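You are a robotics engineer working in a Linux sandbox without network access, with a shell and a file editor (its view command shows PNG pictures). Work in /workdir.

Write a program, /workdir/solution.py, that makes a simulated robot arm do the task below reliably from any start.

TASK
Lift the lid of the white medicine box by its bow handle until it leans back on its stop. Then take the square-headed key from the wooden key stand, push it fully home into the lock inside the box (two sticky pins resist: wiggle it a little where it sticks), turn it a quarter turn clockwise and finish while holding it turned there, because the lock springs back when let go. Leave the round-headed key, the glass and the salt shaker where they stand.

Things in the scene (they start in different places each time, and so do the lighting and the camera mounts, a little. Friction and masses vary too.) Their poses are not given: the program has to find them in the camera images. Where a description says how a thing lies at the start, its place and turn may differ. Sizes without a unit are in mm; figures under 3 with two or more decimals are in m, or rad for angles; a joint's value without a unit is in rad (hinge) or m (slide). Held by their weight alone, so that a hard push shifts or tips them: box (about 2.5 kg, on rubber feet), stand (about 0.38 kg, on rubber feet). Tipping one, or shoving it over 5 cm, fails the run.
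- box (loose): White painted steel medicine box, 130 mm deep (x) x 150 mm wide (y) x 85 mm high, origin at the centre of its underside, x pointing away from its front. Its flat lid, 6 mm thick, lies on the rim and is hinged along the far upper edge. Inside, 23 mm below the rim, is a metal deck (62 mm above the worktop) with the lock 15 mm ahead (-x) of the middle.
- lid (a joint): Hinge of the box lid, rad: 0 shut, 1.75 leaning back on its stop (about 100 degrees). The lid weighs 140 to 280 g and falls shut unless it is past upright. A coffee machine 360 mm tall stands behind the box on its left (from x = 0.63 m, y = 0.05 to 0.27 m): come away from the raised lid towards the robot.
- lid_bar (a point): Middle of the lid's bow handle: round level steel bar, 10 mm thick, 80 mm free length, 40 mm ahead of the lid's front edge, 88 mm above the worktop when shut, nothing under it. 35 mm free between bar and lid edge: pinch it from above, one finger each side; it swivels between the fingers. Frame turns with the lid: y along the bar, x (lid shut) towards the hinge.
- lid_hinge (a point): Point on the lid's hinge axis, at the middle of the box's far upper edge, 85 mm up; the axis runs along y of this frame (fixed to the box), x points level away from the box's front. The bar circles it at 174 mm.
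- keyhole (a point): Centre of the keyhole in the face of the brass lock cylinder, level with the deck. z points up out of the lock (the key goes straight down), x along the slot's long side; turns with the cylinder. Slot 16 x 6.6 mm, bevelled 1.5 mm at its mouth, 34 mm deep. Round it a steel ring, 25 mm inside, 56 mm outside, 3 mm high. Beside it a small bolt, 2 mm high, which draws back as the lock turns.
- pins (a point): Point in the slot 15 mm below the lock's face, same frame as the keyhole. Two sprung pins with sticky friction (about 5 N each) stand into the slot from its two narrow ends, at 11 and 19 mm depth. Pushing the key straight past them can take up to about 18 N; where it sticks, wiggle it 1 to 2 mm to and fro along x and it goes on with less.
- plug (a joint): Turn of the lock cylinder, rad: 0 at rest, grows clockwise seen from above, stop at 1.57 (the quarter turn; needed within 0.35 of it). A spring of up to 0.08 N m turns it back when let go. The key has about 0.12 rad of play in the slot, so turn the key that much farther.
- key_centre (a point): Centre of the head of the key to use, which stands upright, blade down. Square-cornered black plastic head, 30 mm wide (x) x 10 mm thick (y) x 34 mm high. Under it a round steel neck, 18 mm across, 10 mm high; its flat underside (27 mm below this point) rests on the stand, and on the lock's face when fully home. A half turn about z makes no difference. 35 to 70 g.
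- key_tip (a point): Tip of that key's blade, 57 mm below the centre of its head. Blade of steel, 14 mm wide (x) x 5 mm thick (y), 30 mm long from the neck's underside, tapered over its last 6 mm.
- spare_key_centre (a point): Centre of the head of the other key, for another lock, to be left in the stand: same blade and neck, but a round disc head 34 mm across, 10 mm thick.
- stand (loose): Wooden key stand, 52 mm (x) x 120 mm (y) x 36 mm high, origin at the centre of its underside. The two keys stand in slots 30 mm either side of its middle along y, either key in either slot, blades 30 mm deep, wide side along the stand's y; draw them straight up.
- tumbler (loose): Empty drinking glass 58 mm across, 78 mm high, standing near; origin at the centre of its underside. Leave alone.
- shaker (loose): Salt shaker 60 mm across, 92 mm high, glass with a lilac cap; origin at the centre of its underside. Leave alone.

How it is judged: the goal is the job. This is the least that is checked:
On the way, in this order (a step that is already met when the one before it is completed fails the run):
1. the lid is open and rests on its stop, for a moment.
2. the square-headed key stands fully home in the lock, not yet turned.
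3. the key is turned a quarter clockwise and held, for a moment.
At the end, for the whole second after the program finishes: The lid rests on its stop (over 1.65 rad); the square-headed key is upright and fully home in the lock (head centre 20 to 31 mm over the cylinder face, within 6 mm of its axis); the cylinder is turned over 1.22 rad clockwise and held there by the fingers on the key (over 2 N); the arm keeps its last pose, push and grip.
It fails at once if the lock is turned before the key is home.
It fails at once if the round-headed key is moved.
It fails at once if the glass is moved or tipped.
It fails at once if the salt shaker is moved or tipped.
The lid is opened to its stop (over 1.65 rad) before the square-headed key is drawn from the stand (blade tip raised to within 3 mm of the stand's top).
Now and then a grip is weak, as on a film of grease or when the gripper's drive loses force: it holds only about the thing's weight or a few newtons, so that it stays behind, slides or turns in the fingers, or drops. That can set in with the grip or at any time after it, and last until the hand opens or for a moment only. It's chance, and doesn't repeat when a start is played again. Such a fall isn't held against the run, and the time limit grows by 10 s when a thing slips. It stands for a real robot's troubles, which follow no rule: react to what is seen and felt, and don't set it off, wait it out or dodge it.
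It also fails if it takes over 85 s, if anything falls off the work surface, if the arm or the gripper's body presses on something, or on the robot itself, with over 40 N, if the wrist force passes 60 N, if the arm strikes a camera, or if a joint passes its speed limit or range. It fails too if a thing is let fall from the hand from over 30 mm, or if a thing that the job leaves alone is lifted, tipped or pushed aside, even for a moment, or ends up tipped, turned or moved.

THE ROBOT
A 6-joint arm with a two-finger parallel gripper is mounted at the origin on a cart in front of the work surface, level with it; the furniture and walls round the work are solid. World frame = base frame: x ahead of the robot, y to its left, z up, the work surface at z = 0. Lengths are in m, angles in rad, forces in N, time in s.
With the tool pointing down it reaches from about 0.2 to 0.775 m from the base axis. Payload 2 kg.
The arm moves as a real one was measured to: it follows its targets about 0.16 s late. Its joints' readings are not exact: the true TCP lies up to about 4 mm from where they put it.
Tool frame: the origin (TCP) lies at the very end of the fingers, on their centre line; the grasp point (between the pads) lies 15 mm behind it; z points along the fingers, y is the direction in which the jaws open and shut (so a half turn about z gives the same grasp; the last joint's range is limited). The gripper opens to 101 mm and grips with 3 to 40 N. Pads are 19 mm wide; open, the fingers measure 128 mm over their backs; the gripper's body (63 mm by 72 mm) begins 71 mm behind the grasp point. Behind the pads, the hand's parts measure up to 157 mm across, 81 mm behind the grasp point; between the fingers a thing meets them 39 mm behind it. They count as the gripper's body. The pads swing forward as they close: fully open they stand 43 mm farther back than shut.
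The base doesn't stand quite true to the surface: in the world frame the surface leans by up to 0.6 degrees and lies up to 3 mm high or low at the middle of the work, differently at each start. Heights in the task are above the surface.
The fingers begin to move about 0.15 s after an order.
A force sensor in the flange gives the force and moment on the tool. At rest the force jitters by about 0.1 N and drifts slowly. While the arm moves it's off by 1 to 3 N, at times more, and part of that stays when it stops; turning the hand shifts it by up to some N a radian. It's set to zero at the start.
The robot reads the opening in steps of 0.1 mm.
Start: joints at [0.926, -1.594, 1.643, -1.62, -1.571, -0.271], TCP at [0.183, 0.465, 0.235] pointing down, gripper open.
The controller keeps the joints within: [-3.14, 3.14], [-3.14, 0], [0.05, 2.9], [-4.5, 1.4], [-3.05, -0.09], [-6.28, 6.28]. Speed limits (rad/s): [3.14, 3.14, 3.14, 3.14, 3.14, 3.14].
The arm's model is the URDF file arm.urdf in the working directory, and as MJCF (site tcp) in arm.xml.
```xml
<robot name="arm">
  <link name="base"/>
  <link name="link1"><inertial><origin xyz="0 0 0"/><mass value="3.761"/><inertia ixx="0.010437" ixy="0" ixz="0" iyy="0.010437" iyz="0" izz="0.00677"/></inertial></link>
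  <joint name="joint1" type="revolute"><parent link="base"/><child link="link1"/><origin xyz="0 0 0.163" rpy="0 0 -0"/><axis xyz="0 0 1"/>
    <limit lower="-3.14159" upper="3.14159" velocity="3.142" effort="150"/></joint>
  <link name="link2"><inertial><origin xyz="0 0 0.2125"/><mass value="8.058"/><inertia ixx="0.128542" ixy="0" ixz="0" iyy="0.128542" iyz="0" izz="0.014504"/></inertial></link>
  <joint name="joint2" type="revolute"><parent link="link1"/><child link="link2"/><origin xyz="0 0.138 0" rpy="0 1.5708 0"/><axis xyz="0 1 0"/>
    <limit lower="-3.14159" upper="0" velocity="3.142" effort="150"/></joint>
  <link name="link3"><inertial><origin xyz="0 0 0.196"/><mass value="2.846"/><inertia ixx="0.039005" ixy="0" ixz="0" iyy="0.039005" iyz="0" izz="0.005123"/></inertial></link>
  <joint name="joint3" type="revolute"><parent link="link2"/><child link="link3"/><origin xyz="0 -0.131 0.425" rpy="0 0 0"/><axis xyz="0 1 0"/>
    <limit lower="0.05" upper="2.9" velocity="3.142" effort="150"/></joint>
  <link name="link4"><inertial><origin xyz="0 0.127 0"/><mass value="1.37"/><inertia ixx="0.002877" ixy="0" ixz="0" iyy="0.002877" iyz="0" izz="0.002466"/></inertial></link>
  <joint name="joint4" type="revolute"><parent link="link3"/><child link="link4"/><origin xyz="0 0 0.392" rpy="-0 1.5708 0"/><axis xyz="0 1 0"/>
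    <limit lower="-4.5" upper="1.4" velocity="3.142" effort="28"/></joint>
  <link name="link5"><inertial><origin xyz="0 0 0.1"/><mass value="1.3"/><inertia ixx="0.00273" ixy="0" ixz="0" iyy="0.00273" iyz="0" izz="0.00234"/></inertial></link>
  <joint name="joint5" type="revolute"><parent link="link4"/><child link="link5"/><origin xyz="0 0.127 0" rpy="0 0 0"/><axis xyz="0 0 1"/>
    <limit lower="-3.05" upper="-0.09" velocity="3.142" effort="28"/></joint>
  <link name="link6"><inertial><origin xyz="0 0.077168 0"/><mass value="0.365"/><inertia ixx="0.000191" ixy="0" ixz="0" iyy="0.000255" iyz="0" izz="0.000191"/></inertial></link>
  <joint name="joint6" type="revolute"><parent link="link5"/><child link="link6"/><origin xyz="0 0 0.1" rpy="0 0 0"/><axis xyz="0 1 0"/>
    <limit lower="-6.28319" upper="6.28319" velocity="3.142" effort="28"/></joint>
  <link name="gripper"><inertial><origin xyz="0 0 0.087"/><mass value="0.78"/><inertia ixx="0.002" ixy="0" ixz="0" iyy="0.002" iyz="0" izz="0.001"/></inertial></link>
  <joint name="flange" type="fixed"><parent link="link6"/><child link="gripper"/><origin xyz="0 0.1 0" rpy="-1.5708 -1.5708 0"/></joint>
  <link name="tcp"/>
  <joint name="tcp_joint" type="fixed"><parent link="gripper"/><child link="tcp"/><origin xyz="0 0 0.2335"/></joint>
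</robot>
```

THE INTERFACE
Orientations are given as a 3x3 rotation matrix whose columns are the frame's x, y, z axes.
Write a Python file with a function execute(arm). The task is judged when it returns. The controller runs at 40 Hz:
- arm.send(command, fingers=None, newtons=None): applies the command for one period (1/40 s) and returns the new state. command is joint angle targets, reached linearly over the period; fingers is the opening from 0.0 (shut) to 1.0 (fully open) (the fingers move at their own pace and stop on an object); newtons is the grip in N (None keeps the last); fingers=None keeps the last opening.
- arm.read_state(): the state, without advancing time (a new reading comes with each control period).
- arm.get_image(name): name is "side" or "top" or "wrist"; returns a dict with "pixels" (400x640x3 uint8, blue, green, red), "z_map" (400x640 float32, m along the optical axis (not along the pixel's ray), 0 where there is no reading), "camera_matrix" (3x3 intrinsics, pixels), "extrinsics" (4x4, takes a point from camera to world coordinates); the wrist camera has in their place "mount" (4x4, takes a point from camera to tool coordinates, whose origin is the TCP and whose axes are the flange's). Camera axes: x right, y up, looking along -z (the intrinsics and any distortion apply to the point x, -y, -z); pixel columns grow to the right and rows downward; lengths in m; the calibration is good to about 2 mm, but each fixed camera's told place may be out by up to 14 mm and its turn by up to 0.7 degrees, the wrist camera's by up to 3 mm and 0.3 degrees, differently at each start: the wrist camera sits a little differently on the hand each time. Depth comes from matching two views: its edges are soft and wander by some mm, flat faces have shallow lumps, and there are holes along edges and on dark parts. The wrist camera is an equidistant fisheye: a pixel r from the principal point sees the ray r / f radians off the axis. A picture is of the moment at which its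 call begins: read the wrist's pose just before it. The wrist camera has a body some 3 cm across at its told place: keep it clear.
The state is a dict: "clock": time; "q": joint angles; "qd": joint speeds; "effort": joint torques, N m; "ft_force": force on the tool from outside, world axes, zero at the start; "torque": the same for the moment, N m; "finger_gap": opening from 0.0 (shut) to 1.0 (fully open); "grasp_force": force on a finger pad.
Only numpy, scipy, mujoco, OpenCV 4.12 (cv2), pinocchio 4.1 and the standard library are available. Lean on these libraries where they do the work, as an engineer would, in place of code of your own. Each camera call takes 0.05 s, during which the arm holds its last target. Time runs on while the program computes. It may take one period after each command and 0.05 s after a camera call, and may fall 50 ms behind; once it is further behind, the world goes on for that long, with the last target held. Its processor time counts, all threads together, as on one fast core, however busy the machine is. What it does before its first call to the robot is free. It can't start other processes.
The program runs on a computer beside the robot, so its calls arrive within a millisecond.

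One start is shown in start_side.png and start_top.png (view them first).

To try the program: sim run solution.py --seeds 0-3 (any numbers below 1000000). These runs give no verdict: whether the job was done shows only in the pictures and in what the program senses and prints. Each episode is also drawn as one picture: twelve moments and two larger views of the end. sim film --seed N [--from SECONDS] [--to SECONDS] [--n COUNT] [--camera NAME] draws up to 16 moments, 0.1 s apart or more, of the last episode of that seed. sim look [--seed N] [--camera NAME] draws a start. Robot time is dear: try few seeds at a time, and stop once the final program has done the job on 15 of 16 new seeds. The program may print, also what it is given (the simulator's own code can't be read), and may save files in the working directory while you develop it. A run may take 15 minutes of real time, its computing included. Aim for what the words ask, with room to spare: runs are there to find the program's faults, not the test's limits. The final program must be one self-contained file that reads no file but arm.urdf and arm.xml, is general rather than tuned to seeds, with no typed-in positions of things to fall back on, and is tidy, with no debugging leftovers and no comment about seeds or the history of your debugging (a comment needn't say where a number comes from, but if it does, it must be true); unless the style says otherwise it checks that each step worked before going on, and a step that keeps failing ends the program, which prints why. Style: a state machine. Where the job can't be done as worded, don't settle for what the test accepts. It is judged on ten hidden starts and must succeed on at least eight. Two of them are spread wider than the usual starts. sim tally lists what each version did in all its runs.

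View /workdir/start_side.png

View /workdir/start_top.png

```bash
cd /workdir; ls -la; cat arm.xml; sim --help; nproc; python3 -V
```

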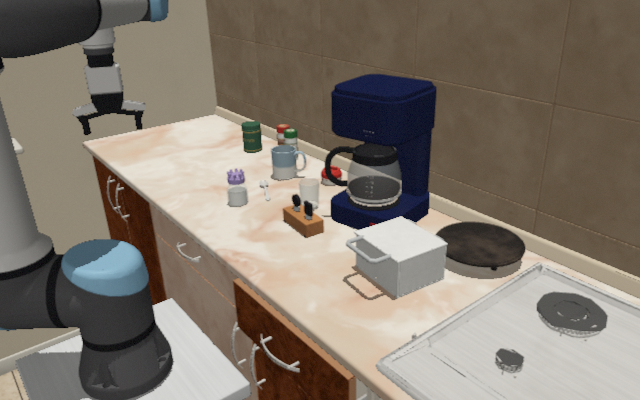

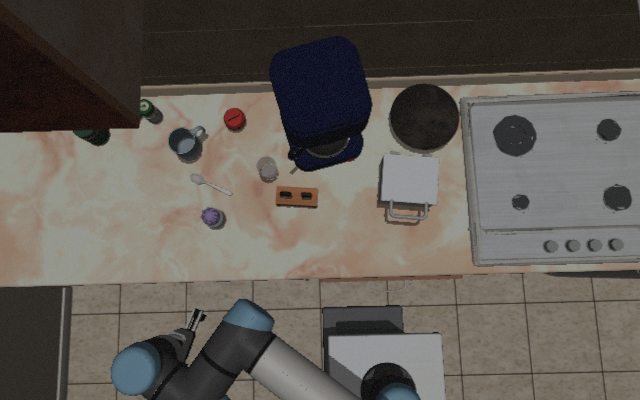

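```text
total 756
drwxr-xr-x  3 agent agent   4096 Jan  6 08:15 .
drwxr-xr-x 23 root  root    4096 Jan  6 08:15 ..
-rw-r--r--  1 agent agent   2854 Jan  1  1970 arm.urdf
-rw-r--r--  1 agent agent   1909 Jan  1  1970 arm.xml
drwxr-xr-x  2 agent agent   4096 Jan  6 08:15 pics
-rw-r--r--  1 agent agent 357194 Jan  1  1970 start_side.png
-rw-r--r--  1 agent agent 391531 Jan  1  1970 start_top.png
<mujoco model="arm">
  <compiler angle="radian" eulerseq="XYZ"/>
  <worldbody>
    <body name="link1" pos="0 0 0.163" euler="0 0 -0">
      <joint name="joint1" axis="0 0 1" range="-3.14159 3.14159" armature="2.91"/>
      <inertial pos="0 0 0" mass="3.761" fullinertia="0.010437 0.010437 0.00677 0 0 0"/>
      <body name="link2" pos="0 0.138 0" euler="0 1.5708 0">
        <joint name="joint2" axis="0 1 0" range="-3.14159 0" armature="2.91"/>
        <inertial pos="0 0 0.2125" mass="8.058" fullinertia="0.128542 0.128542 0.014504 0 0 0"/>
        <body name="link3" pos="0 -0.131 0.425" euler="0 0 0">
          <joint name="joint3" axis="0 1 0" range="0.05 2.9" armature="2.58"/>
          <inertial pos="0 0 0.196" mass="2.846" fullinertia="0.039005 0.039005 0.005123 0 0 0"/>
          <body name="link4" pos="0 0 0.392" euler="-0 1.5708 0">
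            <joint name="joint4" axis="0 1 0" range="-4.5 1.4" armature="0.302"/>
            <inertial pos="0 0.127 0" mass="1.37" fullinertia="0.002877 0.002877 0.002466 0 0 0"/>
            <body name="link5" pos="0 0.127 0" euler="0 0 0">
              <joint name="joint5" axis="0 0 1" range="-3.05 -0.09" armature="0.297"/>
              <inertial pos="0 0 0.1" mass="1.3" fullinertia="0.00273 0.00273 0.00234 0 0 0"/>
              <body name="link6" pos="0 0 0.1" euler="0 0 0">
                <joint name="joint6" axis="0 1 0" range="-6.28319 6.28319" armature="0.292"/>
                <inertial pos="0 0.077168 0" mass="0.365" fullinertia="0.000191 0.000255 0.000191 0 0 0"/>
                <body name="gripper" pos="0 0.1 0" euler="-1.5708 -1.5708 0">
                  <inertial pos="0 0 0.087" mass="0.78" diaginertia="0.002 0.002 0.001"/>
                  <site name="tcp" pos="0 0 0.2335"/>
                </body>
              </body>
            </body>
          </body>
        </body>
      </body>
    </body>
  </worldbody>
</mujoco>usage: sim [-h] {run,look,film,tally} ...

positional arguments:
  {run,look,film,tally}

options:
  -h, --help            show this help message and exit
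4
Python 3.13.15
```

```bash
cd /workdir; for c in run look film tally; do sim $c --help; done; for s in 1 2 3 4 5 6; do sim look --seed $s --camera top; done; sim look --seed 1 --camera wrist; ls pics
```

```text
usage: sim run [-h] [--seeds SEEDS] [--film] program

positional arguments:
  program

options:
  -h, --help     show this help message and exit
  --seeds SEEDS
  --film
usage: sim look [-h] [--seed SEED] [--camera CAMERA]

options:
  -h, --help       show this help message and exit
  --seed SEED
  --camera CAMERA
usage: sim film [-h] [--seed SEED] [--from START] [--to STOP] [--n N]
                [--camera CAMERA]

options:
  -h, --help       show this help message and exit
  --seed SEED
  --from START
  --to STOP
  --n N
  --camera CAMERA
usage: sim tally [-h] [program]

positional arguments:
  program

options:
  -h, --help  show this help message and exit
picture: /workdir/pics/look_1.png
picture: /workdir/pics/look_2.png
picture: /workdir/pics/look_3.png
picture: /workdir/pics/look_4.png
picture: /workdir/pics/look_5.png
picture: /workdir/pics/look_6.png
picture: /workdir/pics/look_7.png
look_1.png
look_2.png
look_3.png
look_4.png
look_5.png
look_6.png
look_7.png
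```

```bash
cd /workdir; python3 -c "
import cv2,numpy as np
im=[cv2.imread(f'pics/look_{i}.png') for i in range(1,8)]
print([i.shape for i in im])
cv2.imwrite('m.png',np.vstack([np.hstack(im[i:i+2]) for i in (0,2,4)]))"
```

View /workdir/m.png

View /workdir/pics/look_7.png

```text
[(400, 640, 3), (400, 640, 3), (400, 640, 3), (400, 640, 3), (400, 640, 3), (400, 640, 3), (400, 640, 3)]
```

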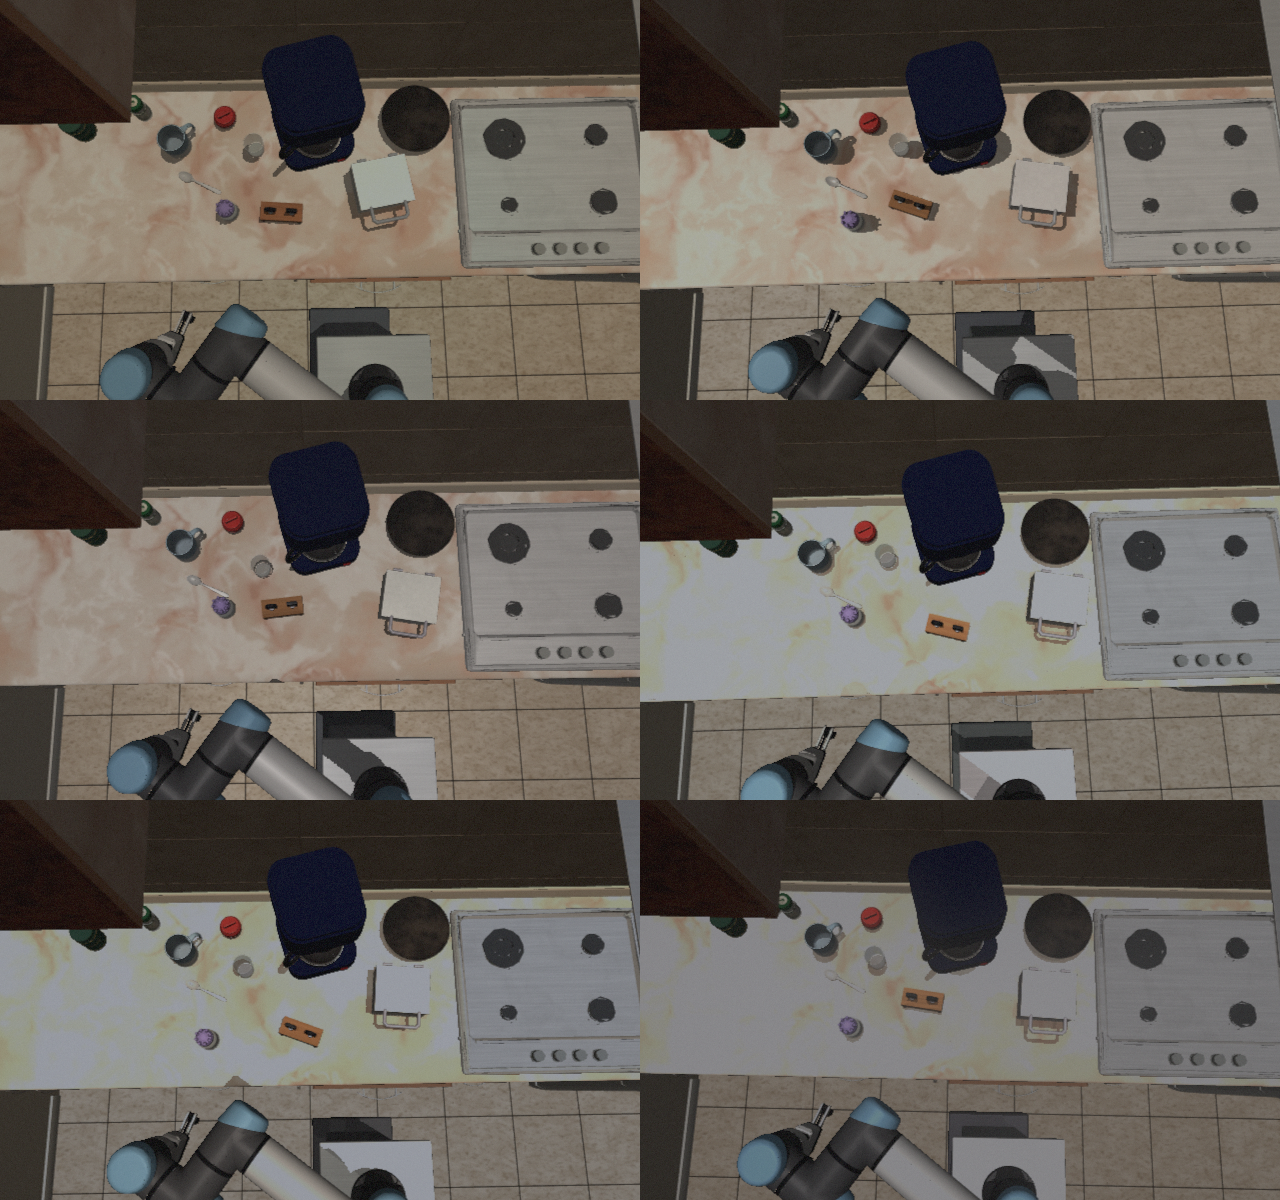

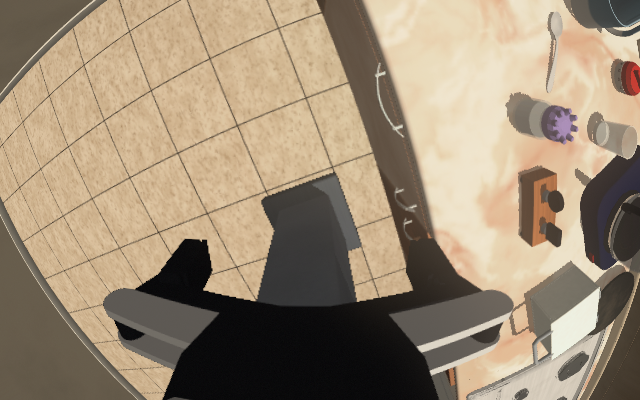

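```bash
cd /workdir; mkdir -p dev data; cat > dev/grab.py <<'E'
import numpy as np, pickle, time
def execute(arm):
    s=arm.read_state(); print(s)
    d={n:arm.get_image(n) for n in ('top','side','wrist')}
    d['s']=s
    for n in ('top','side','wrist'):
        print(n,{k:v for k,v in d[n].items() if k not in('pixels','z_map')})
    pickle.dump(d,open('/workdir/data/start_%d.pkl'%int(time.time()*1000%1e8),'wb'))
E
sim run dev/grab.py --seeds 1; ls data pics
python3 -c "
import mujoco,numpy as np
m=mujoco.MjModel.from_xml_path('arm.xml');d=mujoco.MjData(m);d.qpos[:]=[0.926, -1.594, 1.643, -1.62, -1.571, -0.271];mujoco.mj_kinematics(m,d);print(d.site_xpos,d.site_xmat.reshape(3,3))"
```

```text
seed 1: ran (1.45 s)
  peaks (forces smoothed over 0.04 s; joint_speed as a share of its limit): {'wrist_N': 0.02, 'joint_speed': 0.0}
  printed:
    {'clock': 0.0, 'q': array([ 0.925704, -1.593888,  1.6434  , -1.620312, -1.5708  , -0.271296]), 'qd': array([-0.00051786,  0.00064083, -0.00399444,  0.00098068,  0.00288649,
            0.00303702]), 'effort': array([-2.20360148e-01, -2.12639655e+01, -2.25327044e+01, -2.41953638e+00,
           -1.51464901e-03,  7.63319861e-03]), 'ft_force': array([0., 0., 0.]), 'torque': array([0.0074551 , 0.00496978, 0.00280916]), 'grasp_force': 0.0, 'finger_gap': 0.9995039682539683}
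    top {'camera_matrix': array([[471.13519525,   0.        , 311.18113988],
           [  0.        , 471.13519525, 195.30794332],
           [  0.        ,   0.        ,   1.        ]]), 'extrinsics': array([[-1.87994901e-02,  9.88417472e-01, -1.50590440e-01,
             3.33747955e-01],
           [-9.99822895e-01, -1.87162104e-02,  1.97045202e-03,
             1.86866603e-01],
           [-8.70853147e-04,  1.50600813e-01,  9.88594273e-01,
             1.36672390e+00],
           [ 0.00000000e+00,  0.00000000e+00,  0.00000000e+00,
             1.00000000e+00]])}
    side {'camera_matrix': array([[534.43347502,   0.        , 326.99696815],
           [  0.        , 534.43347502, 200.77671076],
           [  0.        ,   0.        ,   1.        ]]), 'extrinsics': array([[ 0.80055729,  0.2861372 , -0.52652971, -0.13548756],
           [-0.59900795,  0.3568079 , -0.71685256, -0.78880086],
           [-0.01724823,  0.88927702,  0.45704362,  0.65727705],
           [ 0.        ,  0.        ,  0.        ,  1.        ]])}
    wrist {'camera_matrix': array([[309.70691629,   0.        , 316.48365181],
           [  0.        , 309.70691629, 196.98422442],
           [  0.        ,   0.        ,   1.        ]]), 'mount': array([[ 8.19694188e-04,  9.32347924e-01,  3.61561442e-01,
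             7.99515649e-02],
           [ 9.99999485e-01, -5.47826110e-04, -8.54430791e-04,
             3.11836864e-03],
           [-5.98553976e-04,  3.61561957e-01, -9.32347893e-01,
            -1.74739809e-01],
           [ 0.00000000e+00,  0.00000000e+00,  0.00000000e+00,
             1.00000000e+00]])}
1 run
data:
start_23458742.pkl

pics:
look_1.png
look_2.png
look_3.png
look_4.png
look_5.png
look_6.png
look_7.png
[[0.1824997  0.46551157 0.23520352]] [[ 3.65148817e-01  9.30949118e-01  2.84199116e-04]
 [ 9.30949152e-01 -3.65148840e-01  3.31526012e-05]
 [ 1.34638363e-04  2.52469293e-04 -9.99999959e-01]]
```

```bash
cd /workdir; cat > dev/v0.py <<'E'
import pickle,glob,numpy as np,cv2
d=pickle.load(open(glob.glob('data/start_*')[0],'rb'))
out=[]
for n in('top','side'):
    im=d[n];K=im['camera_matrix'];z=im['z_map'];v,u=np.mgrid[:400,:640]
    P=np.stack([(u-K[0,2])/K[0,0]*z,-(v-K[1,2])/K[1,1]*z,-z],-1)@im['extrinsics'][:3,:3].T+im['extrinsics'][:3,3]
    h=cv2.applyColorMap(np.clip((P[...,2]+.02)/.13*255,0,255).astype('uint8'),cv2.COLORMAP_TURBO);h[z==0]=0
    sl=(slice(90,290),slice(170,490)) if n=='top' else (slice(130,330),slice(190,510))
    out.append(cv2.resize(np.hstack([im['pixels'][sl],h[sl]]),None,fx=2.5,fy=2.5,interpolation=0))
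    if n=='top':
        for a in[(382,180),(281,212),(330,250),(225,210),(253,148),(390,222)]:print(a,P[a[1],a[0]])
cv2.imwrite('m.png',np.vstack(out))
E
python3 dev/v0.py
```

View /workdir/m.png

```text
(382, 180) [ 0.56911614 -0.01315635  0.07940513]
(281, 212) [0.49087693 0.27128959 0.02940387]
(330, 250) [ 0.38163312  0.13265655 -0.00592648]
(225, 210) [0.49259968 0.42088166 0.08626274]
(253, 148) [ 0.68888751  0.35533669 -0.00414369]
(390, 222) [ 0.45763596 -0.04097079  0.01566446]
```

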